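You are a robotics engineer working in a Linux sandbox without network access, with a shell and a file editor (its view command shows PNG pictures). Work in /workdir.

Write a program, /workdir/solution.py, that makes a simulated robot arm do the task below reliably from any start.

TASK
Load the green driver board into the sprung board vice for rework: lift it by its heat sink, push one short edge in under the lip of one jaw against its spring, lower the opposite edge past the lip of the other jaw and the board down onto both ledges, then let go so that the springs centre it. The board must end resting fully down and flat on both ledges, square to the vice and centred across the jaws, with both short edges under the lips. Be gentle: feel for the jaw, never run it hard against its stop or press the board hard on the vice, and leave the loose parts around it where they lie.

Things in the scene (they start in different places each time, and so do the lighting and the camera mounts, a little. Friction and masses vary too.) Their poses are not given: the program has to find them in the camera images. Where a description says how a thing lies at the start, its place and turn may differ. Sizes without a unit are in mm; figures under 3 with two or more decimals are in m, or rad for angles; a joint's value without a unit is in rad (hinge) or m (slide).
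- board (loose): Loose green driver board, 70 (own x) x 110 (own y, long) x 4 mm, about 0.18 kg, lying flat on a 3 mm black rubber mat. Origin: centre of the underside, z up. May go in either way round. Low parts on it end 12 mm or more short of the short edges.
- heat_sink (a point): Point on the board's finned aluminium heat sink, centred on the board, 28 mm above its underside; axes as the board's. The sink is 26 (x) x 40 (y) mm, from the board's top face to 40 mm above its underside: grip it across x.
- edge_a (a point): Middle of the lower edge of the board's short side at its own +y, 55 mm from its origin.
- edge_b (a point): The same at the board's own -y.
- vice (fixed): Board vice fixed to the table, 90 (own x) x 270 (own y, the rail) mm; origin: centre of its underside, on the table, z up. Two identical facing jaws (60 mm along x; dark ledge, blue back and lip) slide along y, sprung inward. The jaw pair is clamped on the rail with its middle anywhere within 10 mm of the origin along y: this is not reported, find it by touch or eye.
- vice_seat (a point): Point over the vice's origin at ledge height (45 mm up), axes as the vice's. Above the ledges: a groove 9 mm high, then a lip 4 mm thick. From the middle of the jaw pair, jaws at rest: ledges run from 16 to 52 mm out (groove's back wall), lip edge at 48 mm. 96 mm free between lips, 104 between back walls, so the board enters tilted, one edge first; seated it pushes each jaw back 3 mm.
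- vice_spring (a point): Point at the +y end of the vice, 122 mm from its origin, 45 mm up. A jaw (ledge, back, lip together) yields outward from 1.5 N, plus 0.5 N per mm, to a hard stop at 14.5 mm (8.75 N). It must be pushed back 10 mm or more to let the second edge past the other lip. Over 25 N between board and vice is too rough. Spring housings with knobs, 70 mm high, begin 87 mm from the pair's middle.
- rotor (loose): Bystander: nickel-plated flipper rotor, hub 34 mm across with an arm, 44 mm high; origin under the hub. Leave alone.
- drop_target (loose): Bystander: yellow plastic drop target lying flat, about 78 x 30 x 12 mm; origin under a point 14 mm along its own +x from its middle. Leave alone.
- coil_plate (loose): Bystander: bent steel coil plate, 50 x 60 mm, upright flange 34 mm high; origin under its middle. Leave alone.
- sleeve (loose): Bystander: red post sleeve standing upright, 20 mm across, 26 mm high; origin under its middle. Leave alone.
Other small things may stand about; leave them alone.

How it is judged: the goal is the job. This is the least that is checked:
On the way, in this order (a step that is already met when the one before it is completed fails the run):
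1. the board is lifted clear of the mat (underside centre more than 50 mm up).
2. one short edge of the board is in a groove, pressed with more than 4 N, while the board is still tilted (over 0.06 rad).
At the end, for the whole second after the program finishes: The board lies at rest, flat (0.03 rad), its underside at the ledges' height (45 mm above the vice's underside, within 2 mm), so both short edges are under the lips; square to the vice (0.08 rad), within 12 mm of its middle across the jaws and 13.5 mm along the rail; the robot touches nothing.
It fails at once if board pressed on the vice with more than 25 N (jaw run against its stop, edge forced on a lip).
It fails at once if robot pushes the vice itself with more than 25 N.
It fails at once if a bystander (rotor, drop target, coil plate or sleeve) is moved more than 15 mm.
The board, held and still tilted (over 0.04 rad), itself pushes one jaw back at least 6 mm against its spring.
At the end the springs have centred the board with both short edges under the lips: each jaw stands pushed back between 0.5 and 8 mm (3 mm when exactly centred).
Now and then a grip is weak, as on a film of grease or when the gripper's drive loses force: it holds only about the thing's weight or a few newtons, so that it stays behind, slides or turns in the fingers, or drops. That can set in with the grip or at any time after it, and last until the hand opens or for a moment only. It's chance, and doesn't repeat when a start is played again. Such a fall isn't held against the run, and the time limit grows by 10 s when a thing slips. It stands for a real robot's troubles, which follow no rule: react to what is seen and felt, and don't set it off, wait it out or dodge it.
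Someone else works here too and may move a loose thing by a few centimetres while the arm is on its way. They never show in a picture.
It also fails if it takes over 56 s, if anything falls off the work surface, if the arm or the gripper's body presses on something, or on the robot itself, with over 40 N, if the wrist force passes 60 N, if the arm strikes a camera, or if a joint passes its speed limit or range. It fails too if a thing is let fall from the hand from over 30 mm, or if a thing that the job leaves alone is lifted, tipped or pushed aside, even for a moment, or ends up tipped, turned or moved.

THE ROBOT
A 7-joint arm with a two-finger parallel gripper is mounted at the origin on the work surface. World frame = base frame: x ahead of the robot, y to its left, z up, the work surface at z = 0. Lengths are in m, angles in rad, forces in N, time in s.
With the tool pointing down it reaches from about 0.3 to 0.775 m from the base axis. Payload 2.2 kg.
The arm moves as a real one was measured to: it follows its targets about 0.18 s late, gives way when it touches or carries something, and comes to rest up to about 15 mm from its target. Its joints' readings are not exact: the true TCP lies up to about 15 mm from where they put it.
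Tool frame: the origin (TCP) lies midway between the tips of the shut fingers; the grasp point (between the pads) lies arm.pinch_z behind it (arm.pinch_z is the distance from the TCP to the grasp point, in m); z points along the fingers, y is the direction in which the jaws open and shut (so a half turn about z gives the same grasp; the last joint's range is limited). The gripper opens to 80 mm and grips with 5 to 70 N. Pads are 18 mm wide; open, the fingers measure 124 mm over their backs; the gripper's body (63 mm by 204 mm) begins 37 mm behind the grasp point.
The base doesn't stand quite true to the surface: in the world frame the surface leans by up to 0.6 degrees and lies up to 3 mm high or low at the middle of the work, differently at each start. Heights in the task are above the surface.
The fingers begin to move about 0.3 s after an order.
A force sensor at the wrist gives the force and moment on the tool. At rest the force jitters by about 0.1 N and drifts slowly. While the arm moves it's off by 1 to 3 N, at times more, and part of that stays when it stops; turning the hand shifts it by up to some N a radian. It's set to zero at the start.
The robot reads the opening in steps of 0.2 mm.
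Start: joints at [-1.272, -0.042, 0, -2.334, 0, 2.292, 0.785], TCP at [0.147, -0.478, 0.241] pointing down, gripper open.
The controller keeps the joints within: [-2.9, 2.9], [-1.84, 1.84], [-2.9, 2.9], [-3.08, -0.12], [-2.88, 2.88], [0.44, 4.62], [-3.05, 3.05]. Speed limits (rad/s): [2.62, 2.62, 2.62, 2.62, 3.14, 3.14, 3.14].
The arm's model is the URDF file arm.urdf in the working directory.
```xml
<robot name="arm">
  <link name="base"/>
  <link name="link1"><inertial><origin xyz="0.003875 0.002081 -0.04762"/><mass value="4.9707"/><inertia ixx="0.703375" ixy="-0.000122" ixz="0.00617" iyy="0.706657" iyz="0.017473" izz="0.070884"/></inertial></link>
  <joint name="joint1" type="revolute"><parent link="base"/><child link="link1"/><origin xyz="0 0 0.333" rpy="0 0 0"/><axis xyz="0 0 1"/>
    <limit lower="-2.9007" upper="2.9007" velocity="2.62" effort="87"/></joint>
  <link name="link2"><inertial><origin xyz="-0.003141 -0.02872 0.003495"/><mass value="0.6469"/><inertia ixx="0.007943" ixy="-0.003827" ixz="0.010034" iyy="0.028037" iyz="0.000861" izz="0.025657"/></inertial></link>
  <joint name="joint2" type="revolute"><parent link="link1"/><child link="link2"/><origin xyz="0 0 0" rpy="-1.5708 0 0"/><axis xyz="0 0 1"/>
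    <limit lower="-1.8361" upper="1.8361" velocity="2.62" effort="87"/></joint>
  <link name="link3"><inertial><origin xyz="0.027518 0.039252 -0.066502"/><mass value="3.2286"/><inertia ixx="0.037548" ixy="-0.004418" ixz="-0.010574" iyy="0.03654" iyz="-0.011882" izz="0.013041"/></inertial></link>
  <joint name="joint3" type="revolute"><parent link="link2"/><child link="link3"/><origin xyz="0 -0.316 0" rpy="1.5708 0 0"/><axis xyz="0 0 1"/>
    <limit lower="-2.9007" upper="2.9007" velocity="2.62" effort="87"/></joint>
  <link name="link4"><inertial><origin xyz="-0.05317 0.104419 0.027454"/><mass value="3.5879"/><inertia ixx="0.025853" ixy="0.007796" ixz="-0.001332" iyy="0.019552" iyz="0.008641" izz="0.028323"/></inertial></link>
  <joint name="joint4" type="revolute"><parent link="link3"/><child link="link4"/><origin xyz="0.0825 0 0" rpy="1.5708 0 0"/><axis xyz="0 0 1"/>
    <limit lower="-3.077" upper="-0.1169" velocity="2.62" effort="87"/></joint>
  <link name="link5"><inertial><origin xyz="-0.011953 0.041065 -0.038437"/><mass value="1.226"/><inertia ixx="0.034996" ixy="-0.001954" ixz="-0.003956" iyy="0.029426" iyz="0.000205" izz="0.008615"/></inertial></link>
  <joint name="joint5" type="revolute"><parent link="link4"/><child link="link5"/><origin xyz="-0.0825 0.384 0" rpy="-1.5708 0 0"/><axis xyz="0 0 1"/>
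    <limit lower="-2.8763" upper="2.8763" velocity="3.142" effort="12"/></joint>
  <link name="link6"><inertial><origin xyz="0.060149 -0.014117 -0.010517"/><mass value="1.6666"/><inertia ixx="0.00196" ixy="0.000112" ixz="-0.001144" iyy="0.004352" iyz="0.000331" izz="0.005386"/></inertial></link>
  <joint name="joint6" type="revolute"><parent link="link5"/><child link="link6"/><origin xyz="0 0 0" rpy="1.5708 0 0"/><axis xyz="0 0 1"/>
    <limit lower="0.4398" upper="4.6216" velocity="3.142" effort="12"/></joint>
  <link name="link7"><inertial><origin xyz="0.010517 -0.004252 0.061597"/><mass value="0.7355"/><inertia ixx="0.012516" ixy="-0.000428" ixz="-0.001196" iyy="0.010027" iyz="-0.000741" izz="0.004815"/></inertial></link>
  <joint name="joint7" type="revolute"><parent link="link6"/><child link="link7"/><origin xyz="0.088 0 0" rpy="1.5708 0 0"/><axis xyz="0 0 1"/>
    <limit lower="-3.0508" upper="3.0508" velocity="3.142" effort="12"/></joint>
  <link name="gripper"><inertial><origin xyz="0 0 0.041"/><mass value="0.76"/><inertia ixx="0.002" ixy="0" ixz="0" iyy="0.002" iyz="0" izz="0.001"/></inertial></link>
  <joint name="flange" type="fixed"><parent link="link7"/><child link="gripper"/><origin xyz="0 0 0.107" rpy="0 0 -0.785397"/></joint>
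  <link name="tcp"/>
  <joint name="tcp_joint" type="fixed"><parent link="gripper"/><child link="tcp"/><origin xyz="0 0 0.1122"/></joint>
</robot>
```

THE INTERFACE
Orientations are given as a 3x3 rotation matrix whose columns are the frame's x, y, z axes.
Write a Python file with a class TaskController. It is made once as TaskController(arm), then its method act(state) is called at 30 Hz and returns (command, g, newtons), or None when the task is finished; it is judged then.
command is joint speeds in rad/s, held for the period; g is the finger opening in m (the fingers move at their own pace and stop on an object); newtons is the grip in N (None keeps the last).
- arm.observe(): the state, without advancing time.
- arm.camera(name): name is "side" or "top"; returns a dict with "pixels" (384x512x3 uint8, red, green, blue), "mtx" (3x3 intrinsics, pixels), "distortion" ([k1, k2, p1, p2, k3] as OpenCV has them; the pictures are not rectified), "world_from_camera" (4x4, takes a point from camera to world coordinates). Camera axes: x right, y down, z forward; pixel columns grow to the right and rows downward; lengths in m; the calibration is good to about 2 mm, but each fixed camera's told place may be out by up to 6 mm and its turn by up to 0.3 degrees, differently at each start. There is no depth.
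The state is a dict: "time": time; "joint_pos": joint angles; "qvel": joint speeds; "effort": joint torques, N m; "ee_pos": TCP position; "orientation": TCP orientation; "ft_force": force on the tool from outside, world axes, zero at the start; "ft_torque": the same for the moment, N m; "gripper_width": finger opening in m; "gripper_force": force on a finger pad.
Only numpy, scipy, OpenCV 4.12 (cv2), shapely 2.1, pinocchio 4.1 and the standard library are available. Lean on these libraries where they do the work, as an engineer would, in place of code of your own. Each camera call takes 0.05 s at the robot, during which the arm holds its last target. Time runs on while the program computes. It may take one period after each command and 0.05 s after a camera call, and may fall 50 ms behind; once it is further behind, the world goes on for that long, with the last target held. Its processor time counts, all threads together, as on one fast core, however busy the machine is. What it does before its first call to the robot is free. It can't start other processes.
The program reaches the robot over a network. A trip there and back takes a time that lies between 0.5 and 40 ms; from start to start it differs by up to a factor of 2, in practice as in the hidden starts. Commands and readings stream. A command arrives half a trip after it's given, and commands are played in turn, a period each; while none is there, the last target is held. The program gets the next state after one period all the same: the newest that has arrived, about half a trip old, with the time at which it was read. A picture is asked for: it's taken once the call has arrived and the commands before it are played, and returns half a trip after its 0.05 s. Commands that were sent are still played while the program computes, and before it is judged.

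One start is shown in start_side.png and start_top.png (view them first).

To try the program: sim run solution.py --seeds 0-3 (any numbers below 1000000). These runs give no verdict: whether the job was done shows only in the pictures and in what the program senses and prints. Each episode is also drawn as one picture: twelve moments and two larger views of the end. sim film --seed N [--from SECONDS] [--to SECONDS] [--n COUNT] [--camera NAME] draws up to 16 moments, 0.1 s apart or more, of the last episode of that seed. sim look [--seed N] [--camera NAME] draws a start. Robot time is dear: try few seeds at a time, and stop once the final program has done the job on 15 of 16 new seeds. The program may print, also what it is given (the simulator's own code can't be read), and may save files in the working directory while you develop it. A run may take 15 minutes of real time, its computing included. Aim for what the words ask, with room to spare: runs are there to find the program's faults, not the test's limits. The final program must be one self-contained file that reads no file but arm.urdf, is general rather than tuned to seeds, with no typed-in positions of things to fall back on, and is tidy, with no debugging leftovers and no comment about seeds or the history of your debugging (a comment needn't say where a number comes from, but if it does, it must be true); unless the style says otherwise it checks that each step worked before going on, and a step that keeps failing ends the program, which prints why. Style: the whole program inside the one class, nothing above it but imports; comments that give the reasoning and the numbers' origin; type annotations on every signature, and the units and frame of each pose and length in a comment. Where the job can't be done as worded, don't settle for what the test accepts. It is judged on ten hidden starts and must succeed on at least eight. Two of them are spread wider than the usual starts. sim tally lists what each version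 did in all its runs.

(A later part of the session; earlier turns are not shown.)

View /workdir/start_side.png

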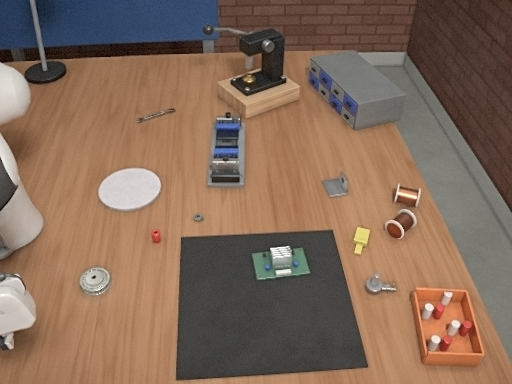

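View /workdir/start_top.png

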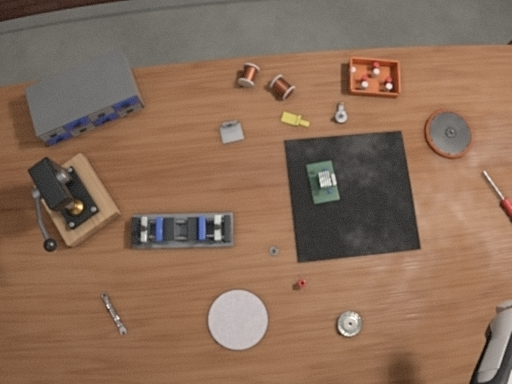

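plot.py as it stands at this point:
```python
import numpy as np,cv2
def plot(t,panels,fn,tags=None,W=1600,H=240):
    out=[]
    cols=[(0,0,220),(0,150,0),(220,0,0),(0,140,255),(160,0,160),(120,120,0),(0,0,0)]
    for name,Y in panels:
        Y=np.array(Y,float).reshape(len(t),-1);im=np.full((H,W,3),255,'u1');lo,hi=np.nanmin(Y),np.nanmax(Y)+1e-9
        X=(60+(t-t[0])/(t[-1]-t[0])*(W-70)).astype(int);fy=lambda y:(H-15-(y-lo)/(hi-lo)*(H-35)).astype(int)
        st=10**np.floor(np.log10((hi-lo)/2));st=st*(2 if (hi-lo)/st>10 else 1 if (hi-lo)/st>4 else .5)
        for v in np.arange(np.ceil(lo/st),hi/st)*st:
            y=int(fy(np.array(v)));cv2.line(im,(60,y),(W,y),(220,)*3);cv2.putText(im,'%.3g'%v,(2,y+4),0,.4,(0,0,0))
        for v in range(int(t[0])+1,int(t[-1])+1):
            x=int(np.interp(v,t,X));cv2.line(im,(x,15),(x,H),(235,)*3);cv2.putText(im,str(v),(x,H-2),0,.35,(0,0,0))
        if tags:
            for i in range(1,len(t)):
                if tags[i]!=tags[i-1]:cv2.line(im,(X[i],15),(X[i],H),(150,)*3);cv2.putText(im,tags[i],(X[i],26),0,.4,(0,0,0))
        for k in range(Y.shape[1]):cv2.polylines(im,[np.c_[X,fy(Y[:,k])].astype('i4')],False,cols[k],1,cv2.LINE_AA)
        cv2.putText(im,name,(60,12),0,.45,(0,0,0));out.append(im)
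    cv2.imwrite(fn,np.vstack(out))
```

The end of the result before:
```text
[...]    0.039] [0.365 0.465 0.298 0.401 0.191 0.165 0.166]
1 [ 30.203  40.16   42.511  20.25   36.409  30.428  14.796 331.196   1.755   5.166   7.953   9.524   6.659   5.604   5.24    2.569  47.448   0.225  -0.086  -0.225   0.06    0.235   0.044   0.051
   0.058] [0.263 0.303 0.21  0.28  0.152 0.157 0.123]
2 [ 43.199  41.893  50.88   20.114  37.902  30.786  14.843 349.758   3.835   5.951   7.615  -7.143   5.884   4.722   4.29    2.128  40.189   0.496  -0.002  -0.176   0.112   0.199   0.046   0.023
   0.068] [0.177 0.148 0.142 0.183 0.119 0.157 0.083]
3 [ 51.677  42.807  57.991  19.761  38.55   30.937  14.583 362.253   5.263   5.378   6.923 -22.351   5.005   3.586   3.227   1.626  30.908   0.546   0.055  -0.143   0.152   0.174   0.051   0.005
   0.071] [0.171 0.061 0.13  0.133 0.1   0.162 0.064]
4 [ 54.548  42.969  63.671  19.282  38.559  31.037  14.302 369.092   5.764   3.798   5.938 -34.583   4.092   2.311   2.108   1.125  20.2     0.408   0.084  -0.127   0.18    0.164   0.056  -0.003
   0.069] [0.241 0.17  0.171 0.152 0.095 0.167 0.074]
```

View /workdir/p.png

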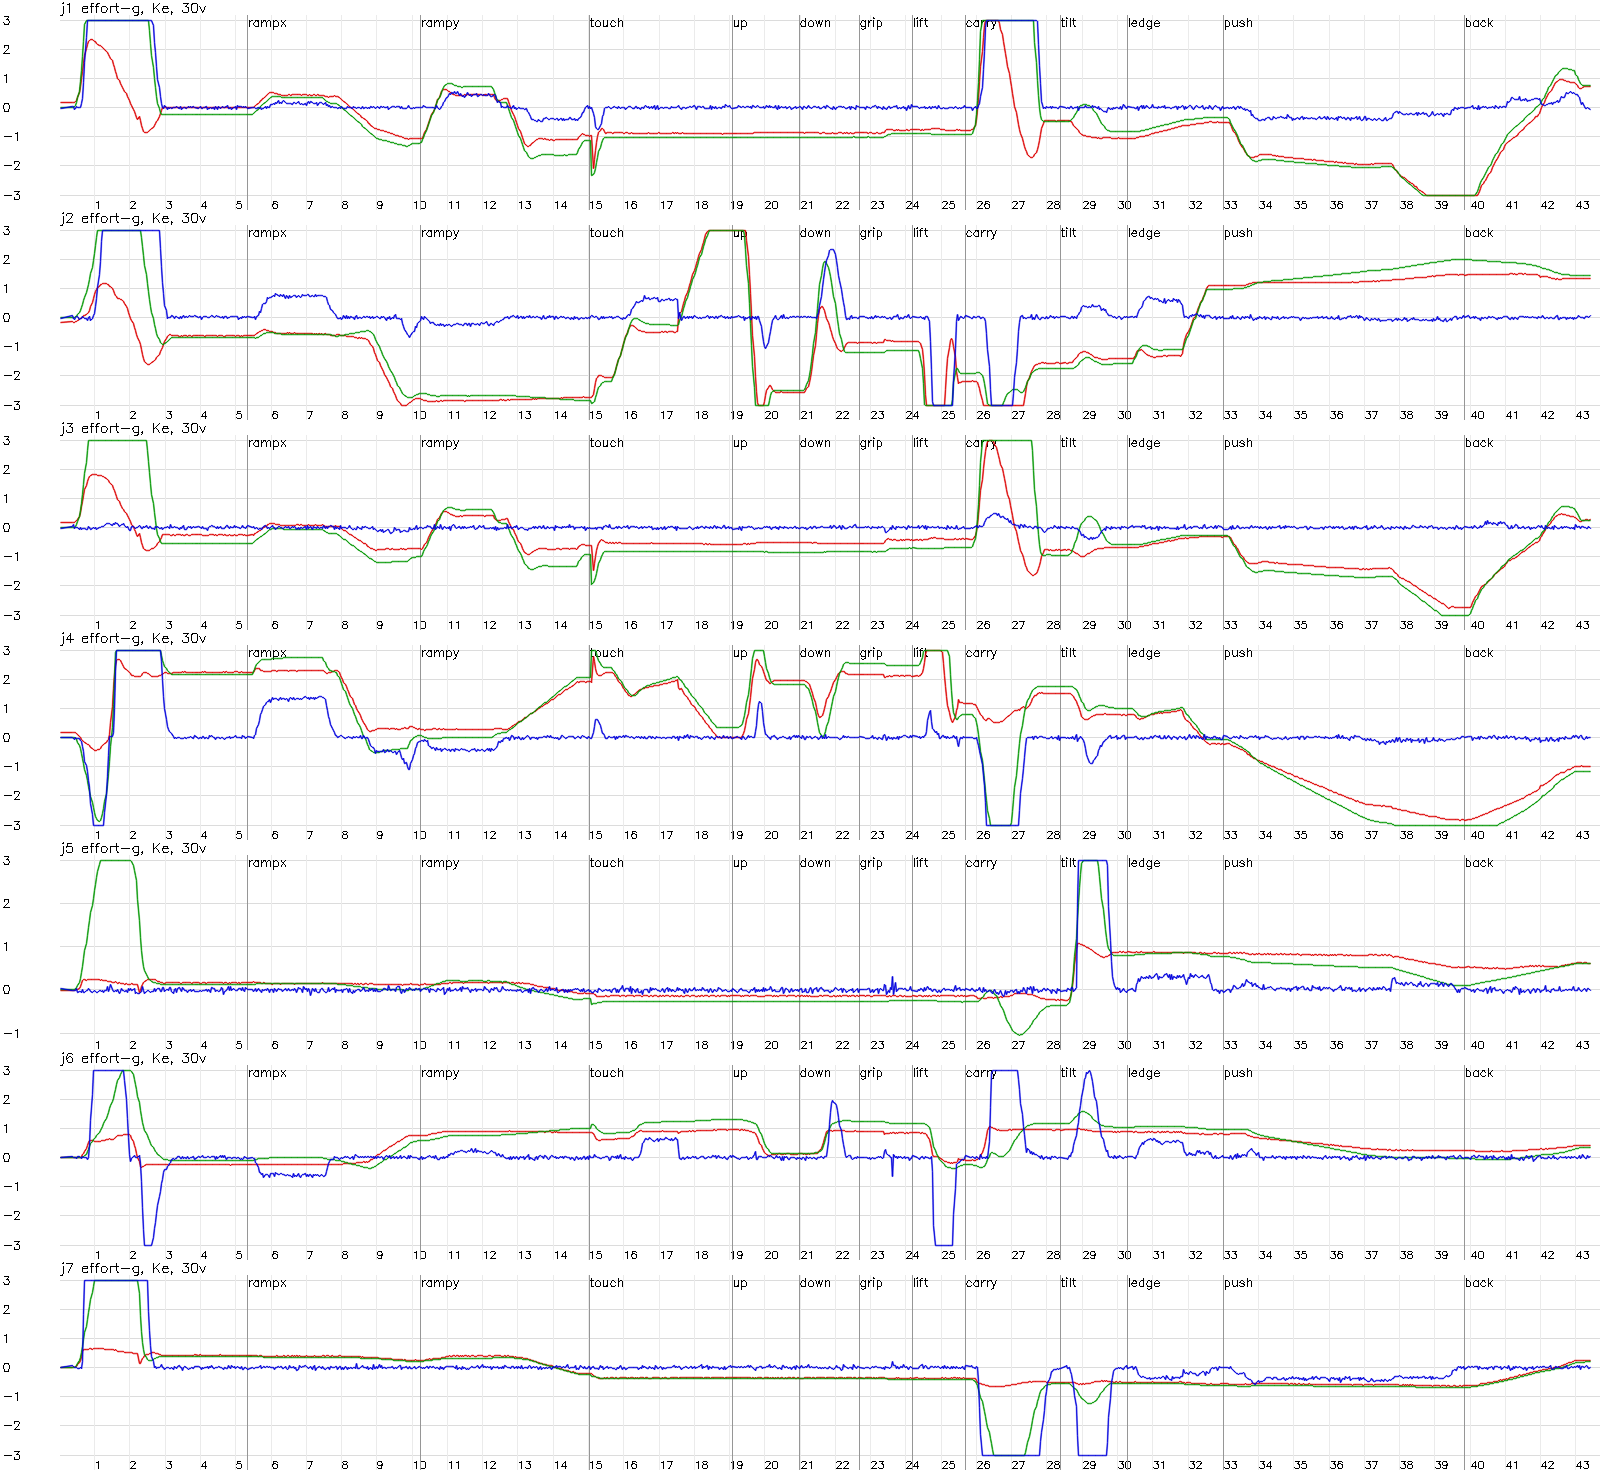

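```bash
cd /workdir; cat > offl.py <<'E'
import numpy as np,pinocchio as pin,itertools,sys
from collections import deque
from plot import plot
m=pin.buildModelFromUrdf('arm.urdf');d=m.createData();f=m.getFrameId('tcp');DT=1/30
def kin(q):
    J=pin.computeFrameJacobian(m,d,q,f,pin.LOCAL_WORLD_ALIGNED);M=pin.updateFramePlacement(m,d,f);return M.translation.copy(),M.rotation.copy(),J
KQ=np.array([45,42,52,20,38,31,14.5]);KX=np.array([355]*3+[4.5]*3);FR=np.array([.75,1.15,.9,1.,.75,.58,.5])
act=[0,1,3,4,5,6]
def ik(q,p,R,n=3):
    q=q.copy()
    for i in range(n):
        a,B,J=kin(q);q[act]+=np.linalg.solve(J[:,act],np.r_[p-a,pin.log3(R@B.T)])
    return q
def run(kp,ki,ff,e0,fs=1,delay=5,show=False,v0=.004,lagn=3,al=.3):
    R0=np.array([[0,1,0],[1,0,0],[0,0,-1.]]);p0=np.array([.55,.1,.12]);q=ik(np.array([.2,.4,0,-2,0,2.4,-.5]),p0,R0,20)
    segs=[(1,[0,0,0],0,0),(1.5,[.03,.1,0],0,0),(.8,[0,0,0],0,0),(1,[0,0,-.04],.25,0),(.8,[0,0,0],0,0),(1.5,[0,0,-.02],0,1),(.5,[0,0,0.002],0,1),(3,[.008,-.03,0],0,1),(.6,[0,0,0],0,0),(2,[0,.005,-.014],-.25,0),(1,[-.002,.009,0],0,0),(1.5,[0,0,0],0,0)]
    ref=[];p=p0;a=0
    for T,dp,da,lin in segs:
        n=int(T*30)
        for i in range(1,n+1):
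            u=i/n;u=u if lin else u*u*(3-2*u);ref.append((p+u*np.array(dp),pin.exp3(np.array([a+u*da,0,0]))@R0))
        p=p+dp;a+=da
    v=np.zeros(7);qr=q.copy();H=deque([q.copy()]*lagn,lagn);qm=q.copy();I=np.zeros(7);buf=deque([q.copy()]*(delay+1),delay+1);qt=q.copy();E=[];Q=[]
    h=DT/8
    for p,R in ref:
        qn=ik(qr,p,R);vr=(qn-qr)/DT;qr=qn;H.append(qr);qm=qm+al*(H[0]-qm)
        pm,Rm,_=kin(qm);a,B,J=kin(q);err=np.r_[pm-a,pin.log3(Rm@B.T)];e=np.zeros(7);e[act]=np.linalg.solve(J[:,act],err)
        K=np.diag(KQ)+J.T@(KX[:,None]*J)
        ec=np.clip(e,-.006,.006)/(1+(np.abs(vr).max()/.15)**2)
        I+=ki*DT*K@(np.sign(ec)*np.maximum(abs(ec)-.0002,0))
        s=np.clip(vr/v0+e/e0,-1,1)
        qn=qr+kp*e+np.linalg.solve(K,I+ff*FR*s);old=qt;qt=qn;E.append(err);Q.append(a)
        M=pin.crba(m,d,q);M=np.triu(M)+np.triu(M,1).T+np.eye(7)*.12;D=np.diag([5.5,7.3,5,5.4,4.1,3.7,1.9])+35*J[:3].T@J[:3];Kt=K*1.0
        A=np.linalg.inv(M+h*D)
        for k in range(8):
            if k%4==0: buf.append(qt)
            tau=Kt@(buf[0]-q)+J[2]*-2.8;vf=A@(M@v+h*tau);fr=np.zeros(7)
            for it in range(6):
                for j in range(7):
                    n=np.clip(fr[j]-vf[j]/(h*A[j,j]),-FR[j]*fs,FR[j]*fs);vf=vf+h*A[:,j]*(n-fr[j]);fr[j]=n
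            v=vf;q=q+h*v
    E=np.array(E)*1e3
    if show: plot(np.arange(len(E))*DT,[('pos',E[:,:3]),('rot',E[:,3:]),('v',np.clip(np.gradient(Q,axis=0)*3e4,-30,30))],'p.png')
    S=E[150:];return np.r_[np.sqrt((S[:,:3]**2).sum(1).mean()),abs(S[:,:3]).max(),abs(S[:,3:]).max()]
def job(a): return a,np.array([run(*a,fs=fs,delay=dl) for fs,dl in((1,4),(.7,6),(1.35,5))])
if __name__=='__main__':
    from multiprocessing import Pool
    np.set_printoptions(precision=2,suppress=True,linewidth=200)
    r=Pool(4).map(job,list(itertools.product((0,.5,1),(2,4),(.5,.7,.9),(.001,.003))))
    for a,x in sorted(r,key=lambda z:z[1][:,0].sum())[:14]: print(a,x.ravel())
    print(job((0,0,0,1)))
E
OMP_NUM_THREADS=1 python3 offl.py
```

```text
(1, 4, 0.9, 0.003) [ 0.89  2.3   7.63  1.22  3.44 31.78  0.9   2.24 20.97]
(1, 2, 0.9, 0.003) [ 0.86  2.16  7.55  1.08  2.55 29.42  1.09  2.3  17.84]
(0.5, 2, 0.9, 0.001) [ 0.75  1.71  8.37  0.84  1.41 13.45  1.68  3.56 20.82]
(0.5, 4, 0.9, 0.001) [ 0.81  2.03  8.73  1.09  2.26 15.11  1.38  3.1  21.1 ]
(1, 4, 0.7, 0.003) [ 1.12  2.81 13.17  0.9   1.75  6.97  1.3   2.76 27.01]
(1, 2, 0.7, 0.003) [ 1.18  2.62 12.88  0.76  1.81  6.66  1.48  2.85 22.91]
(0.5, 2, 0.9, 0.003) [ 1.09  2.76  8.66  0.71  1.49  8.    1.65  3.32 20.91]
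(1, 4, 0.5, 0.003) [ 0.94  2.4  18.83  1.33  2.89 14.09  1.21  2.75 31.75]
(1, 2, 0.7, 0.001) [ 0.97  1.86 12.8   0.83  1.84  7.15  1.69  3.58 23.18]
(1, 4, 0.7, 0.001) [ 0.93  1.97 13.14  1.24  2.39  9.42  1.5   3.45 25.02]
(0.5, 4, 0.9, 0.003) [ 1.03  2.86  9.02  0.72  1.52  8.07  1.96  4.93 21.5 ]
(1, 2, 0.5, 0.003) [ 1.12  2.45 18.16  1.02  2.21 12.81  1.64  3.41 27.32]
(0.5, 4, 0.7, 0.001) [ 1.14  2.77 15.19  0.58  1.57  7.89  2.28  5.24 28.  ]
(0.5, 4, 0.7, 0.003) [ 1.32  3.37 15.22  0.86  2.29  7.59  1.84  4.11 28.34]
((0, 0, 0, 1), array([[ 6.27,  7.52, 18.95],
       [ 5.51,  5.96, 19.99],
       [ 8.67,  9.23, 23.96]]))
```

```bash
cd /workdir; cat > solution.py <<'E'
from collections import deque
from typing import Any, Generator, Optional

import cv2
import numpy as np
import pinocchio as pin
from scipy.ndimage import map_coordinates
from scipy.optimize import least_squares


class TaskController:
    """Loads the driver board into the sprung vice: coarse by eye, fine by touch.

    Units are m, rad, N and s. A pose is a pin.SE3 in the world frame unless said otherwise.
    Board frame: origin under its middle, y along its length, z up.
    Vice frame: origin midway between the jaws at ledge height, z up, y along the rail and away
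    from the side camera. The board goes in under the near (-y) lip, which that camera can watch.
    Hand frame: origin at the TCP, axes parallel to those of a squarely gripped board.

    The steps are generators that yield once per control period and return whether they worked.
    """

    Step = Generator[None, None, Any]
    DT = 1 / 30  # s, control period
    UP = np.array([0.0, 0.0, 1.0])

    # Sizes from the task description, m.
    BOARD_HALF = (0.035, 0.055)  # along board x and y
    BOARD_THICK = 0.004
    MAT_THICK = 0.003
    SINK_TOP = 0.040  # above the board's underside
    SINK_WIDTH = 0.026
    SINK_GRIP = 0.028  # grip height above the board's underside
    LEDGE_HEIGHT = 0.045  # above the table
    LIP_TOP = 0.013  # above the ledges
    LIP_EDGE = 0.048  # from the vice frame's origin, jaw at rest
    BACK_WALL = 0.052  # likewise
    SEATED_TRAVEL = 0.003  # of each jaw, with the board centred
    PRELOAD = 1.5  # N, at which a jaw begins to yield
    SPRING_RATE = 500.0  # N/m
    LIP_HALF = (0.030, 0.007)  # blue top along vice x and y; y measured in rectified pictures

    # The plan.
    TILT = 0.23  # rad; the raised end clears the far lip from 0.16 on
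    LANDING = 0.033  # m from the vice origin: middle of the open ledge (16 to 48 mm)
    PUSH_TRAVEL = 0.0124  # m; about midway between the 10 mm needed and the 14.5 mm stop
    LEDGE_PRESS = 2.5  # N; keeps the edge on its ledge against the back wall's friction
    GRIP_FORCE = 70.0  # N; only pad friction keeps the board from pivoting
    OPEN = 0.072  # m; 23 mm to spare on each side of the sink
    PROBE = 0.012  # m; an opening that cannot straddle the sink but widens the feeler
    CARRY_HEIGHT = 0.092  # m, underside above the table; the vice's knobs reach 70 mm
    LOOKOUT = np.array([0.28, -0.17, 0.26])  # m, world; TCP with the arm out of both views
    ATTEMPTS = 4

    # The arm's own servo, fitted to logged joint torques: a joint spring plus a Cartesian
    # spring, and dry friction that leaves the TCP 5 to 10 mm short unless compensated.
    JOINT_STIFFNESS = np.array([45.0, 42.0, 52.0, 20.0, 38.0, 31.0, 14.5])  # N m/rad
    TOOL_STIFFNESS = np.array([355.0] * 3 + [4.5] * 3)  # N/m, then N m/rad
    JOINT_FRICTION = np.array([0.75, 1.15, 0.9, 1.0, 0.75, 0.58, 0.5])  # N m
    DRIVEN = [0, 1, 3, 4, 5, 6]  # joint 3 stays put, which settles the redundancy
    # Swaps x and y and flips z: tool axes to hand axes, and back.
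    TOOL_TO_HAND = np.array([[0.0, 1.0, 0.0], [1.0, 0.0, 0.0], [0.0, 0.0, -1.0]])

    def __init__(self, arm: Any) -> None:
        self.arm = arm
        self.model = pin.buildModelFromUrdf("arm.urdf")
        self.data = self.model.createData()
        self.tcp = self.model.getFrameId("tcp")
        self.tip_height = self.SINK_GRIP - arm.pinch_z  # m, TCP above a held board's underside
        self.opening = self.PROBE  # m, ordered finger opening
        self.state: dict = {}
        self.wrenches: deque = deque(maxlen=8)  # latest wrist readings, N and N m, world axes
        self.tare = np.zeros(6)  # wrist reading when touching nothing
        self.point = np.zeros(3)  # m, hand frame: the point that is steered
        self.goal = pin.SE3.Identity()  # where that point and the hand's axes should be
        self.press: Optional[float] = None  # N; when set, height follows force
        self.q_goal = np.zeros(7)  # rad, joints for self.goal
        self.q_due = np.zeros(7)  # rad, q_goal after the arm's normal lag
        self.q_sent = np.zeros(7)  # rad, the target that the commands add up to
        self.q_past: deque = deque(maxlen=3)
        self.bias = np.zeros(7)  # N m, integral term: payload and leftover friction
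        self.vice = pin.SE3.Identity()  # mean of both cameras
        self.vice_in: dict[str, pin.SE3] = {}  # as each camera has it
        self.job = self._job()

    def act(self, state: dict) -> Optional[tuple[np.ndarray, float, float]]:
        first = not self.state
        self.state = state
        self.wrenches.append(np.r_[state["ft_force"], state["ft_torque"]])
        if first:
            self.q_goal = np.array(state["joint_pos"])
            self.q_sent = self.q_goal.copy()
            self._halt()
        try:
            next(self.job)
        except StopIteration:
            return None
        return self._servo(), self.opening, self.GRIP_FORCE

    # ------------------------------------------------------------------ the job

    def _job(self) -> Step:
        """Look, pick, insert; whatever goes wrong, let go and start from a fresh look."""
        views = self._views()
        if not self._find_vice(views):
            print("Stopping: the vice was not found.")
            return
        for attempt in range(self.ATTEMPTS + 1):
            found = self._find_board(views)
            if found is None:
                print("Stopping: the board was not found.")
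                return
            board, side_board, seated = found
            if seated:
                print("Done: the board is seated under both lips.")
                return
            if attempt == self.ATTEMPTS:
                break
            if (yield from self._pick(board, side_board)):
                yield from self._insert()
            yield from self._withdraw()
            views = self._views()
        print(f"Stopping: the board is not seated after {self.ATTEMPTS} attempts.")

    def _pick(self, board: pin.SE3, side_board: pin.SE3) -> Step:
        """Grip the sink. side_board is the same pose as the side camera alone has it."""
        # Heights may be 15 mm out, more than the sink forgives: feel for its top first.
        self.opening = self.PROBE
        above = board * self._shift(z=self.SINK_TOP + 0.022)
        yield from self._move(above, arch=0.03)
        yield from self._settle()
        if self._has_moved(side_board):
            return self._fail("the board has been moved")
        if not (yield from self._feel(-self.UP, speed=0.020, reach=0.042, force=1.8)):
            return self._fail("the heat sink was not felt")
        top = self._pose().translation[2]  # m, world, by the joint readings
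        grip = pin.SE3(board.rotation, np.r_[above.translation[:2], top])
        grip = grip * self._shift(z=self.tip_height - self.SINK_TOP)
        self.rest_error = top - board.act(self.SINK_TOP * self.UP)[2]

        self.opening = self.OPEN  # the fingers start 0.3 s later, when they are clear
        yield from self._move(grip * self._shift(z=0.027), 0.3)
        yield from self._fingers()
        if self._has_moved(side_board):
            return self._fail("the board has been moved")
        self._zero()
        if not (yield from self._move(grip, 0.8, limit=8.0)):
            return self._fail("the fingers met something beside the heat sink")
        yield from self._settle()
        self.opening = 0.0
        yield from self._fingers()
        if not self._holding():
            return self._fail("the fingers did not close on the heat sink")

        # A board left in the vice may have an edge under a lip: draw that out before lifting.
        self._steer(-self.tip_height * self.UP)
        if board.translation[2] > self.LEDGE_HEIGHT / 2:
            low_end = -np.sign(board.rotation[2, 1])
            along = self.vice.actInv(board.translation)[1]
            excess = max(0.0, low_end * along + self.BOARD_HALF[1] - self.LIP_EDGE + 0.006)
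            back = -low_end * excess * self.vice.rotation[:, 1] + 0.002 * self.UP
            yield from self._move(self._moved(self.goal, back), 0.6)
        rise = self.CARRY_HEIGHT - board.translation[2]
        yield from self._move(self._moved(self.goal, rise * self.UP), 0.8)
        return self._holding() or self._fail("the board slipped out on lifting")

    def _insert(self) -> Step:
        """Take the held board to the vice and seat it."""
        # Steer the upper corner of the leading edge, which is what meets the back wall.
        edge = np.array([0.0, -self.BOARD_HALF[1], self.BOARD_THICK])  # m, board frame
        self._steer(edge - self.tip_height * self.UP)
        tilted = self.vice.rotation @ pin.rpy.rpyToMatrix(self.TILT, 0.0, 0.0)
        landing = self.vice.act(np.array([0.0, -self.LANDING, self.BOARD_THICK]))
        landing[2] += self.rest_error
        high = landing + (self.CARRY_HEIGHT - self.LEDGE_HEIGHT) * self.UP
        yield from self._move(pin.SE3(tilted, high), held=True)
        if self._holding():
            yield from self._move(pin.SE3(tilted, landing + 0.026 * self.UP), 0.5)
            yield from self._settle()
        if not self._holding():
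            return self._fail("the board dropped on the way")

        # Board and jaws in one picture: the camera's and the arm's errors drop out together.
        felt = self._pose()
        expected = self._moved(felt * self._shift(*-edge), -self.rest_error * self.UP)
        picture = self.arm.camera("side")
        shift, score = self._match(picture, expected, reach=0.036)
        lip_at_rest = self._near_lip(picture)
        self.note("match", shift, score, lip_at_rest)
        if score > 0.3:
            landing += self.vice_in["side"].translation - self.vice.translation - shift
        yield from self._move(pin.SE3(tilted, landing + 0.015 * self.UP), 0.6)
        yield from self._settle()

        if not (yield from self._feel(-self.UP, speed=0.012, reach=0.030, force=1.2)):
            return self._fail("the ledge was not felt")
        self.note("ledge", self._pose().translation - landing)
        self.goal.rotation = tilted
        self.press = self.LEDGE_PRESS
        seated = (yield from self._push_jaw(lip_at_rest)) and (yield from self._lower())
        self.press = None
        return seated

    def _push_jaw(self, lip_at_rest: float) -> Step:
        """Slide the edge along the ledge into the groove and push the jaw back."""
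        inward = -self.vice.rotation[:, 1]
        start = self._pose().translation
        yield from self._wait(0.2)
        first_force = self.PRELOAD + self.SPRING_RATE * 0.004
        if not (yield from self._feel(inward, 0.012, 0.040, first_force, zero=False)):
            return self._fail("the jaw was not felt")
        for _ in range(4):
            yield from self._wait(0.3)
            by_force = (-self._force(4) @ inward - self.PRELOAD) / self.SPRING_RATE
            by_eye = lip_at_rest - self._near_lip(self.arm.camera("side"))
            self.note("jaw", by_force, by_eye, (self._pose().translation - start) @ inward)
            missing = self.PUSH_TRAVEL - by_force
            if abs(missing) < 0.0007:
                return True
            yield from self._slide(missing * inward, 0.3 + abs(missing) / 0.010)
        return self._fail("the jaw did not go back")

    def _lower(self) -> Step:
        """Pivot about the edge in the groove until the other edge lies on its ledge."""
        axis = self.vice.rotation[:, 0]
        tilt = self.TILT
        while tilt > -0.01:
            step = (0.14 if tilt > 0.05 else 0.06) * self.DT
            tilt -= step
            self.goal.rotation = pin.exp3(-step * axis) @ self.goal.rotation
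            yield
        yield from self._wait(0.4)
        self.note("lowered", self._near_lip(self.arm.camera("side")))
        yield from self._slide((self.PUSH_TRAVEL - self.SEATED_TRAVEL) * self.vice.rotation[:, 1], 1.0)
        yield from self._wait(0.3)
        return True

    def _withdraw(self) -> Step:
        """Let go, rise straight up and clear the cameras' view."""
        self._steer(np.zeros(3))
        self._halt()
        if self.opening == 0.0:
            self.opening = self.OPEN
            yield from self._fingers()
        yield from self._move(self._moved(self.goal, 0.07 * self.UP), 0.6)
        yield from self._move(pin.SE3(self.vice.rotation, self.LOOKOUT))
        yield from self._wait(0.2)

    def _fail(self, why: str) -> bool:
        print(f"{self.state['time']:.1f} s: {why}.")
        return False

    def note(self, *a: Any) -> None:
        pass

    # ------------------------------------------------------------------ motion and touch

    @staticmethod
    def _shift(x: float = 0.0, y: float = 0.0, z: float = 0.0) -> pin.SE3:
        """A pure translation (m), to be applied in a pose's own axes."""
        return pin.SE3(np.eye(3), np.array([x, y, z]))

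    @staticmethod
    def _moved(pose: pin.SE3, by: np.ndarray) -> pin.SE3:
        """The pose displaced by a vector (m, world)."""
        return pin.SE3(pose.rotation, pose.translation + by)

    def _kinematics(self, q: np.ndarray) -> tuple[pin.SE3, np.ndarray, np.ndarray]:
        """Pose of the steered point, its Jacobian and the TCP's Jacobian (world axes)."""
        at_tcp = pin.computeFrameJacobian(self.model, self.data, q, self.tcp, pin.LOCAL_WORLD_ALIGNED)
        tool = pin.updateFramePlacement(self.model, self.data, self.tcp)
        axes = tool.rotation @ self.TOOL_TO_HAND
        lever = axes @ self.point
        at_point = np.vstack([at_tcp[:3] - pin.skew(lever) @ at_tcp[3:], at_tcp[3:]])
        return pin.SE3(axes, tool.translation + lever), at_point, at_tcp

    def _pose(self) -> pin.SE3:
        """Pose of the steered point by the joint readings."""
        return self._kinematics(np.asarray(self.state["joint_pos"]))[0]

    @staticmethod
    def _gap(start: pin.SE3, end: pin.SE3) -> np.ndarray:
        """Translation (m) and rotation vector (rad) from start to end, world axes."""
        return np.r_[end.translation - start.translation, pin.log3(end.rotation @ start.rotation.T)]

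    def _servo(self) -> np.ndarray:
        """Joint speeds (rad/s) that take the arm to self.goal in spite of its friction."""
        if self.press is not None:  # admittance: 1.5 mm/s for each N too many
            excess = np.clip(self._force(2)[2] - self.press, -4.0, 8.0)
            self.goal = self._moved(self.goal, 0.0015 * excess * self.DT * self.UP)
        before = self.q_goal.copy()
        for _ in range(3):
            pose, jacobian, _ = self._kinematics(self.q_goal)
            self.q_goal[self.DRIVEN] += np.linalg.solve(jacobian[:, self.DRIVEN], self._gap(pose, self.goal))
        speed = (self.q_goal - before) / self.DT

        # The arm's 0.18 s lag is not an error: compare with a goal delayed and smoothed alike.
        self.q_past.append(self.q_goal.copy())
        self.q_due += 0.3 * (self.q_past[0] - self.q_due)
        pose, jacobian, at_tcp = self._kinematics(np.asarray(self.state["joint_pos"]))
        gap = self._gap(pose, self._kinematics(self.q_due)[0])
        if self.press is not None:
            gap[2] = 0.0
        error = np.zeros(7)
        error[self.DRIVEN] = np.linalg.solve(jacobian[:, self.DRIVEN], gap)

        # Gains were tuned on a model of the servo. The integral rests during fast moves, and
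        # only 80 % of the friction is fed forward so that the joints do not hunt.
        stiffness = np.diag(self.JOINT_STIFFNESS) + at_tcp.T @ (self.TOOL_STIFFNESS[:, None] * at_tcp)
        calm = 1.0 / (1.0 + (np.abs(speed).max() / 0.15) ** 2)
        lasting = np.clip(error, -0.006, 0.006) - np.clip(error, -0.0002, 0.0002)
        self.bias += 3.0 * calm * self.DT * stiffness @ lasting
        friction = 0.8 * self.JOINT_FRICTION * np.clip(speed / 0.004 + error / 0.002, -1.0, 1.0)
        target = self.q_goal + np.clip(error, -0.02, 0.02) + np.linalg.solve(stiffness, self.bias + friction)
        target = np.clip(target, self.model.lowerPositionLimit + 0.03, self.model.upperPositionLimit - 0.03)
        command = (target - self.q_sent) / self.DT
        command /= max(1.0, np.abs(command).max() / 2.1)  # rad/s, 80 % of the lowest limit
        self.q_sent += command * self.DT
        return command

    def _steer(self, point: np.ndarray) -> None:
        """Steer another point (m, hand frame) from now on, without moving."""
        self.goal = self.goal * self._shift(*(point - self.point))
        self.point = point

    def _halt(self) -> None:
        """Give up the distance by which the goal is ahead of the arm."""
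        self.goal = self._pose()
        for _ in range(3):
            pose, jacobian, _ = self._kinematics(self.q_goal)
            self.q_goal[self.DRIVEN] += np.linalg.solve(jacobian[:, self.DRIVEN], self._gap(pose, self.goal))
        self.q_due = self.q_goal.copy()
        self.q_past.clear()

    def _move(self, end: pin.SE3, duration: float = 0.0, arch: float = 0.0,
              limit: float = np.inf, held: bool = False) -> Step:
        """Minimum-jerk move, bowed upward by arch (m); it stops at a force of limit (N)."""
        start = self.goal.copy()
        gap = self._gap(start, end)
        duration = duration or 0.6 + max(np.linalg.norm(gap[:3]) / 0.42, np.linalg.norm(gap[3:]) / 1.2)
        for u in np.linspace(0.0, 1.0, int(duration / self.DT) + 1)[1:]:
            s = u**3 * (10 - 15 * u + 6 * u**2)
            place = start.translation + s * gap[:3] + 4 * s * (1 - s) * arch * self.UP
            self.goal = pin.SE3(pin.exp3(s * gap[3:]) @ start.rotation, place)
            yield
            if np.linalg.norm(self._force(2)) > limit:
                self._halt()
                return False
        return True

    def _slide(self, by: np.ndarray, duration: float) -> Step:
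        """Shift the goal (m, world) in small steps, so that the height can follow the force."""
        for share in np.diff(0.5 - 0.5 * np.cos(np.linspace(0.0, np.pi, int(duration / self.DT) + 1))):
            self.goal = self._moved(self.goal, share * by)
            yield

    def _feel(self, direction: np.ndarray, speed: float, reach: float, force: float, zero: bool = True) -> Step:
        """Creep along a world direction at speed (m/s), for reach (m) at most, until resisted."""
        if zero:
            self._zero()
        for _ in range(int(reach / speed / self.DT)):
            self.goal = self._moved(self.goal, speed * self.DT * direction)
            yield
            if -self._force(2) @ direction > force:
                ahead = (self.goal.translation - self._pose().translation) @ direction
                self.goal = self._moved(self.goal, -ahead * direction)
                return True
        return False

    def _wait(self, duration: float) -> Step:
        for _ in range(round(duration / self.DT)):
            yield

    def _settle(self) -> Step:
        """Wait until the steered point is within 1.5 mm of its goal, for 1 s at most."""
        yield from self._wait(0.3)
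        for _ in range(21):
            if np.linalg.norm(self._gap(self._pose(), self.goal)[:3]) < 0.0015:
                return
            yield

    def _fingers(self) -> Step:
        """Wait until the fingers are at their ordered opening or squeeze something."""
        for _ in range(45):
            yield
            if self.opening == 0.0 and self.state["gripper_force"] > 0.7 * self.GRIP_FORCE:
                yield from self._wait(0.15)
                return
            if abs(self.state["gripper_width"] - self.opening) < 0.004:
                return

    def _holding(self) -> bool:
        return abs(self.state["gripper_width"] - self.SINK_WIDTH) < 0.005

    def _zero(self) -> None:
        self.tare = np.mean(list(self.wrenches)[-5:], axis=0)

    def _force(self, count: int) -> np.ndarray:
        """Contact force on the hand (N, world axes), mean of the last count readings."""
        return (np.mean(list(self.wrenches)[-count:], axis=0) - self.tare)[:3]

    # ------------------------------------------------------------------ vision

    def _views(self) -> dict[str, dict]:
        return {name: self.arm.camera(name) for name in ("top", "side")}

    @staticmethod
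    def _project(view: dict, points: np.ndarray) -> np.ndarray:
        """Pixel column and row of world points (m), in an array of any shape."""
        mount = view["world_from_camera"]
        local = (points - mount[:3, 3]) @ mount[:3, :3]
        ideal = local[..., :2] / local[..., 2:]
        k1, k2, _, _, k3 = view["distortion"]  # these lenses have radial distortion only
        r2 = (ideal**2).sum(axis=-1, keepdims=True)
        return ideal * (1 + r2 * (k1 + r2 * (k2 + r2 * k3))) * np.diag(view["mtx"])[:2] + view["mtx"][:2, 2]

    def _sample(self, view: dict, image: np.ndarray, points: np.ndarray) -> np.ndarray:
        """Values of a one-channel image of the view at world points (m)."""
        pixels = self._project(view, points)
        return map_coordinates(image, [pixels[..., 1], pixels[..., 0]], order=1)

    @staticmethod
    def _green(view: dict) -> np.ndarray:
        """About 1 or more on the board, also when glare pales it; near 0 on the mat, less on wood."""
        red, green, blue = cv2.split(view["pixels"].astype(np.float32))
        return (green - 0.9 * red - np.maximum(blue - green, 0.0)) / 30

    @staticmethod
    def _blue(view: dict) -> np.ndarray:
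        """About 1 or more on the jaws' blue parts, 0 or less elsewhere."""
        red, green, blue = cv2.split(view["pixels"].astype(np.float32))
        return (blue - (red + green) / 2) / 60

    @staticmethod
    def _outline(centres: tuple, half: tuple) -> tuple[np.ndarray, np.ndarray]:
        """Points (m) and outward normals round rectangles centred along a thing's own y."""
        points, normals = [], []
        for centre in centres:
            for axis in (0, 1):
                length = half[1 - axis] - 0.004  # blur rounds the corners
                for side in (-1.0, 1.0):
                    normal = side * np.eye(3)[axis]
                    for along in np.linspace(-length, length, 2 + int(length / 0.002)):
                        points.append(half[axis] * normal + along * np.eye(3)[1 - axis] + [0.0, centre, 0.0])
                        normals.append(normal)
        return np.array(points), np.array(normals)

    def _search(self, view: dict, image: np.ndarray, height: float, centres: tuple,
                half: tuple) -> tuple[pin.SE3, float]:
        """Best place and heading for level rectangles at a height (m), and their contrast."""
        cell = 0.004  # m; the map covers the arm's reach in front of its base
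        x, y = np.meshgrid(np.arange(0.2, 0.86, cell), np.arange(-0.56, 0.56, cell))
        plan = np.clip(self._sample(view, image, np.dstack([x, y, np.full_like(x, height)])), 0.0, 1.0)
        u, v = np.meshgrid(np.arange(-22, 23) * cell, np.arange(-22, 23) * cell)
        best, pose = -np.inf, pin.SE3.Identity()
        for yaw in np.arange(24) * np.pi / 24:
            across, along = u * np.cos(yaw) + v * np.sin(yaw), v * np.cos(yaw) - u * np.sin(yaw)
            out = np.min([np.maximum(abs(across) - half[0], abs(along - c) - half[1]) for c in centres], axis=0)
            inner, outer = (out < 0) & (out > -0.014), (out > 0.002) & (out < 0.014)
            kernel = (inner / inner.sum() - outer / outer.sum()).astype(np.float32)
            _, score, _, (column, row) = cv2.minMaxLoc(cv2.filter2D(plan, -1, kernel))
            if score > best:
                place = np.array([x[row, column], y[row, column], height])
                best, pose = score, pin.SE3(pin.rpy.rpyToMatrix(0.0, 0.0, yaw), place)
        return pose, best

    def _refine(self, view: dict, image: np.ndarray, pose: pin.SE3, centres: tuple, half: tuple) -> pin.SE3:
        """Fit the rectangles' place and heading to the image's edges, to a fraction of a pixel."""
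        points, normals = self._outline(centres, half)
        for span in (0.008, 0.005, 0.004):  # m, searched to each side of an edge
            levers, outward = points @ pose.rotation.T, normals @ pose.rotation.T
            steps = np.arange(-span, span + 1e-6, 0.0005)
            lines = pose.translation + levers[:, None] + outward[:, None] * steps[:, None]
            blur = 0.002 * outward[:, None]
            drop = self._sample(view, image, lines - blur) - self._sample(view, image, lines + blur)
            peak = drop.max(axis=1)
            weights = np.maximum(drop - 0.6 * peak[:, None], 0.0) + 1e-9
            clear = peak >= 0.35 * np.percentile(peak, 70)
            offsets = (weights @ steps / weights.sum(axis=1))[clear]
            effect = np.c_[outward[:, :2], np.cross(levers, outward)[:, 2]][clear]
            dx, dy, turn = least_squares(lambda p: 1e3 * (effect @ p - offsets), np.zeros(3), loss="soft_l1").x
            pose = pin.SE3(pin.exp3(turn * self.UP) @ pose.rotation, pose.translation + [dx, dy, 0.0])
        return pose

    def _facing(self, pose: pin.SE3, direction: np.ndarray) -> pin.SE3:
        """The pose or its half turn, whichever has its y axis toward a world direction."""
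        if pose.rotation[:, 1] @ direction >= 0:
            return pose
        return pin.SE3(pose.rotation * [-1.0, -1.0, 1.0], pose.translation)

    def _find_vice(self, views: dict[str, dict]) -> bool:
        """Find the jaw pair by its two blue lips."""
        middle = self.LIP_EDGE + self.LIP_HALF[1]
        lips = ((-middle, middle), self.LIP_HALF)
        height = self.LEDGE_HEIGHT + self.LIP_TOP
        guesses = [self._search(view, self._blue(view), height, *lips) for view in views.values()]
        pose, score = guesses[0] if guesses[0][1] > 0.4 else guesses[1]
        if score < 0.3:
            return False
        pose = self._facing(pose, pose.translation - views["side"]["world_from_camera"][:3, 3])
        for (name, view), (guess, _) in zip(views.items(), guesses):
            agrees = np.linalg.norm(guess.translation - pose.translation) < 0.035
            start = self._facing(guess, pose.rotation[:, 1]) if agrees else pose
            self.vice_in[name] = self._refine(view, self._blue(view), start, *lips) * self._shift(z=-self.LIP_TOP)
        self.vice = pin.SE3.Interpolate(self.vice_in["top"], self.vice_in["side"], 0.4)
        return True

    def _find_board(self, views: dict[str, dict]) -> Optional[tuple[pin.SE3, pin.SE3, bool]]:
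        """The board's pose, the same as the side camera has it, and whether it is seated."""
        shape = ((0.0,), self.BOARD_HALF)
        top, image = views["top"], self._green(views["top"])
        face = self.MAT_THICK + self.BOARD_THICK
        pose, score = self._search(top, image, face, *shape)
        self.note("board", score)
        if score < 0.25:
            return None
        # Slide along the line of sight up to ledge height, to see whether that is on the vice.
        eye = top["world_from_camera"][:3, 3]
        raised = self._moved(pose, (eye - pose.translation) * (self.LEDGE_HEIGHT + 0.004) / (eye[2] - face))
        x, y, _ = self.vice_in["top"].actInv(raised.translation)
        if abs(x) < 0.035 and abs(y) < 0.05:
            return self._board_on_vice(top, self._facing(raised, self.vice.rotation[:, 1]))

        # Of the two grasps take the one that leaves the last joint near the middle of its range.
        radial = pose.translation * [1.0, 1.0, 0.0]
        pose = self._refine(top, image, self._facing(pose, pin.exp3(1.3 * self.UP) @ radial), *shape)
        side = views["side"]
        guess = self._moved(pose, self.vice_in["side"].translation - self.vice_in["top"].translation)
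        side_pose = self._refine(side, self._green(side), guess, *shape)
        to_underside = self._shift(z=-self.BOARD_THICK)
        return pin.SE3.Interpolate(pose, side_pose, 0.4) * to_underside, side_pose * to_underside, False

    def _board_on_vice(self, top: dict, face: pin.SE3) -> tuple[pin.SE3, pin.SE3, bool]:
        """As _find_board, from a rough pose of the top face of a board that lies on the vice."""
        vice = self.vice_in["top"]
        local = vice.actInv(self._refine(top, self._green(top), face, (0.0,), self.BOARD_HALF))
        x, y, _ = local.translation
        yaw = pin.rpy.matrixToRpy(local.rotation)[2]
        # An end that lies on a lip hides its blue; an end that is down on the ledge does not.
        across, along = np.meshgrid(np.linspace(-0.02, 0.02, 9), np.arange(0.040, 0.080, 0.001))
        widths = []
        for end in (-1.0, 1.0):
            strip = np.dstack([across, end * along, np.full_like(along, self.LIP_TOP)])
            blue = self._sample(top, self._blue(top), strip @ vice.rotation.T + vice.translation).mean(axis=1)
            widths.append(0.001 * np.count_nonzero(blue > 0.55))
        self.note("on vice", x, y, yaw, widths)
        up = [width < 0.0105 for width in widths]
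        seated = not any(up) and abs(x) < 0.012 and abs(y) < 0.004 and abs(yaw) < 0.08
        tilt, height = 0.0, self.LIP_TOP * all(up)
        if up[0] != up[1]:  # from the ledge to the other lip's inner corner
            end = 1.0 if up[1] else -1.0
            tilt = end * np.arctan(self.LIP_TOP / (self.BOARD_HALF[1] + self.LIP_EDGE - end * y))
            height = self.BOARD_HALF[1] * abs(np.sin(tilt))
        local = pin.SE3(pin.rpy.rpyToMatrix(tilt, 0.0, yaw), np.array([x, y, height]))
        return self.vice * local, self.vice_in["side"] * local, seated

    def _match(self, view: dict, board: pin.SE3, reach: float) -> tuple[np.ndarray, float]:
        """Level shift (m, world), within reach, that lays the board's outline best on the picture,
        and the mean contrast there (0 to 1). Edges hidden by the hand or the sink are left out."""
        points, normals = self._outline((0.0,), self.BOARD_HALF)
        points = (points + 0.003 * self.UP) @ board.rotation.T + board.translation
        normals = normals @ board.rotation.T
        hand = self._pose() * self._shift(*-self.point)
        hand = self._moved(hand, -self.rest_error * self.UP)
        pixels = self._project(view, points)
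        visible = np.ones(len(points), bool)
        # Half width, half depth, bottom and top (m, hand frame) of the body and of the fingers.
        finger = self.state["gripper_width"] / 2 + 0.02
        for x, y, low, high in ((0.107, 0.037, 0.041, 0.2), (finger, 0.014, 0.0, 0.05)):
            corners = np.array([[i * x, j * y, z] for i in (-1, 1) for j in (-1, 1) for z in (low, high)])
            hull = cv2.convexHull(self._project(view, corners @ hand.rotation.T + hand.translation).astype(np.float32))
            visible &= [cv2.pointPolygonTest(hull, tuple(pixel), False) < 0 for pixel in pixels]
        points, normals = points[visible], 0.003 * normals[visible]
        steps = np.arange(-reach, reach + 1e-6, 0.0012)
        shifts = np.stack(np.meshgrid(steps, steps, [0.0]), axis=-1).reshape(-1, 1, 3)
        image = np.maximum(self._green(view), 0.3)  # or grey on wood would pass for an edge
        drop = self._sample(view, image, points - normals + shifts) - self._sample(view, image, points + normals + shifts)
        scores = np.tanh(1.5 * drop).mean(axis=1)
        return shifts[scores.argmax(), 0], float(scores.max())

    def _has_moved(self, side_board: pin.SE3) -> bool:
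        """Whether the board is no longer where the side camera had it."""
        shift, score = self._match(self.arm.camera("side"), side_board, reach=0.018)
        self.note("check", shift, score)
        return side_board.translation[2] < self.LEDGE_HEIGHT / 2 and (score < 0.4 or np.linalg.norm(shift) > 0.005)

    def _near_lip(self, view: dict) -> float:
        """Where the near lip's inner edge is along the rail (m, vice frame), by the side camera."""
        across, along = np.meshgrid(np.linspace(-0.022, 0.022, 12), np.arange(-0.072, -0.034, 0.0005))
        strip = np.dstack([across, along, np.full_like(along, self.LIP_TOP)])
        vice = self.vice_in["side"]
        blue = self._sample(view, self._blue(view), strip @ vice.rotation.T + vice.translation).mean(axis=1)
        drop = blue[:-8] - blue[8:]
        weights = np.maximum(drop - 0.5 * drop.max(), 0.0) + 1e-9
        return float(weights @ along[4:-4, 0] / weights.sum())
E
sed -i 's/^        self.job = self._job()/        self.rest_error = 0.0  # m, height by the joint readings less height above the table\n&/' solution.py
cat > dev_tail.py <<'E'


import pickle
Base=TaskController
class Spy:
    def __init__(s,arm,c): s.a=arm;s.c=c;s.pinch_z=arm.pinch_z
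    def camera(s,n):
        v=s.a.camera(n);s.c.pics.append((n,s.c.state,v));return v
class TaskController(Base):
    def __init__(s,arm):
        s.log=[];s.pics=[];s.notes=[];super().__init__(Spy(arm,s))
    def note(s,*a):
        np.set_printoptions(precision=4,suppress=True);s.notes.append((s.state['time'],a))
        print('%.1f'%s.state['time'],*[np.round(x,4) if not isinstance(x,str) else x for x in a])
    def dump(s):
        key=int(abs(s.pics[0][2]['world_from_camera'][0,3])*1e7)%100000
        pickle.dump((s.log,s.pics,s.notes,s.vice.homogeneous,{k:v.homogeneous for k,v in s.vice_in.items()}),open(f'data/run_{key}.pkl','wb'));print('key',key)
    def act(s,st):
        r=super().act(st)
        g=s.job;n=[]
        while g is not None and g.gi_frame is not None: n.append(g.gi_code.co_name.strip('_'));g=g.gi_yieldfrom
        s.log.append(dict(st,goal=s.goal.homogeneous,pose=s._pose().homogeneous,tag='.'.join(x[:4] for x in n[-2:]),tare=s.tare.copy(),bias=s.bias.copy(),press=s.press))
        if r is None or (st['time']>54 and not hasattr(s,'dd')): s.dd=1;s.dump()
        return r
E
cat > pl.py <<'E'
import pickle,numpy as np,pinocchio as pin,sys
from plot import plot
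L,P,N,V,VI=pickle.load(open(f'data/run_{sys.argv[1]}.pkl','rb'))
if len(sys.argv)>2: L=[l for l in L if float(sys.argv[2])<l['time']<float(sys.argv[3])]
g=lambda k:np.array([l[k] for l in L]);t=g('time');R=V[:3,:3]
loc=lambda T:(T[:,:3,3]-V[:3,3])@R*1e3
a,b=loc(g('pose')),loc(g('goal'))
rpy=np.array([pin.rpy.matrixToRpy(R.T@T[:3,:3]) for T in g('pose')])
plot(t,[('pos mm (vice)',np.clip(a,-75,40)),('goal-pos',np.clip(b-a,-6,6)),('rpy',np.clip(rpy,-.06,.26)),('F',(g('ft_force')-g('tare')[:,:3])@R),('M',(g('ft_torque')-g('tare')[:,3:])@R),('grip',np.c_[g('gripper_width')*1e3,g('gripper_force')])],'p.png',list(g('tag')))
E
cat solution.py dev_tail.py > dev.py; sim run dev.py --seeds 4
```

```text
seed 4: stopped at 66.00 s: out of time (66.0 s, 0.17 s of it while the program computed)
  peaks (forces smoothed over 0.04 s; joint_speed as a share of its limit): {'wrist_N': 38.94, 'joint_speed': 0.54}
  printed:
    0.0 board 0.5969
    3.2 check [ 0.0012 -0.      0.    ] 0.6649
    4.8 check [ 0.0012 -0.      0.    ] 0.7228
    10.6 match [-0.0096  0.018   0.    ] 0.2301 -0.0445
    13.2 ledge [-0.0003 -0.0003 -0.0035]
    17.0 jaw 0.0043 0.0052 0.036
    18.4 jaw 0.0101 0.0106 0.0421
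    19.3 jaw 0.0126 0.0126 0.0448
    22.0 lowered -0.0585
    26.6 board 0.6721
    26.6 on vice -0.0136 0.0003 0.0171 [0.014 0.017]
    29.2 check [0.0048 0.0072 0.    ] 0.2389
    30.9 check [0.0048 0.018  0.    ] 0.2518
    36.2 match [-0.012  0.024  0.   ] 0.1637 -0.0445
    38.0 ledge [0.0009 0.0015 0.0194]
    41.6 s: the jaw was not felt.
    44.8 board 0.5352
    44.8 on vice -0.0086 -0.0144 0.0343 [0.    0.018]
    47.4 check [-0.      0.0048  0.    ] 0.1811
    49.4 check [-0.      0.0048  0.    ] 0.1781
    key 66460
    55.3 match [-0.0108 -0.0036  0.    ] 0.2196 -0.0448
    56.7 ledge [-0.0006 -0.      0.0113]
    60.2 s: the jaw was not felt.
    63.5 board 0.6702
    63.5 on vice -0.009 -0.0256 0.0021 [0.    0.017]
seed 4 drawn, picture: /workdir/pics/film_14_4.png
1 run
```

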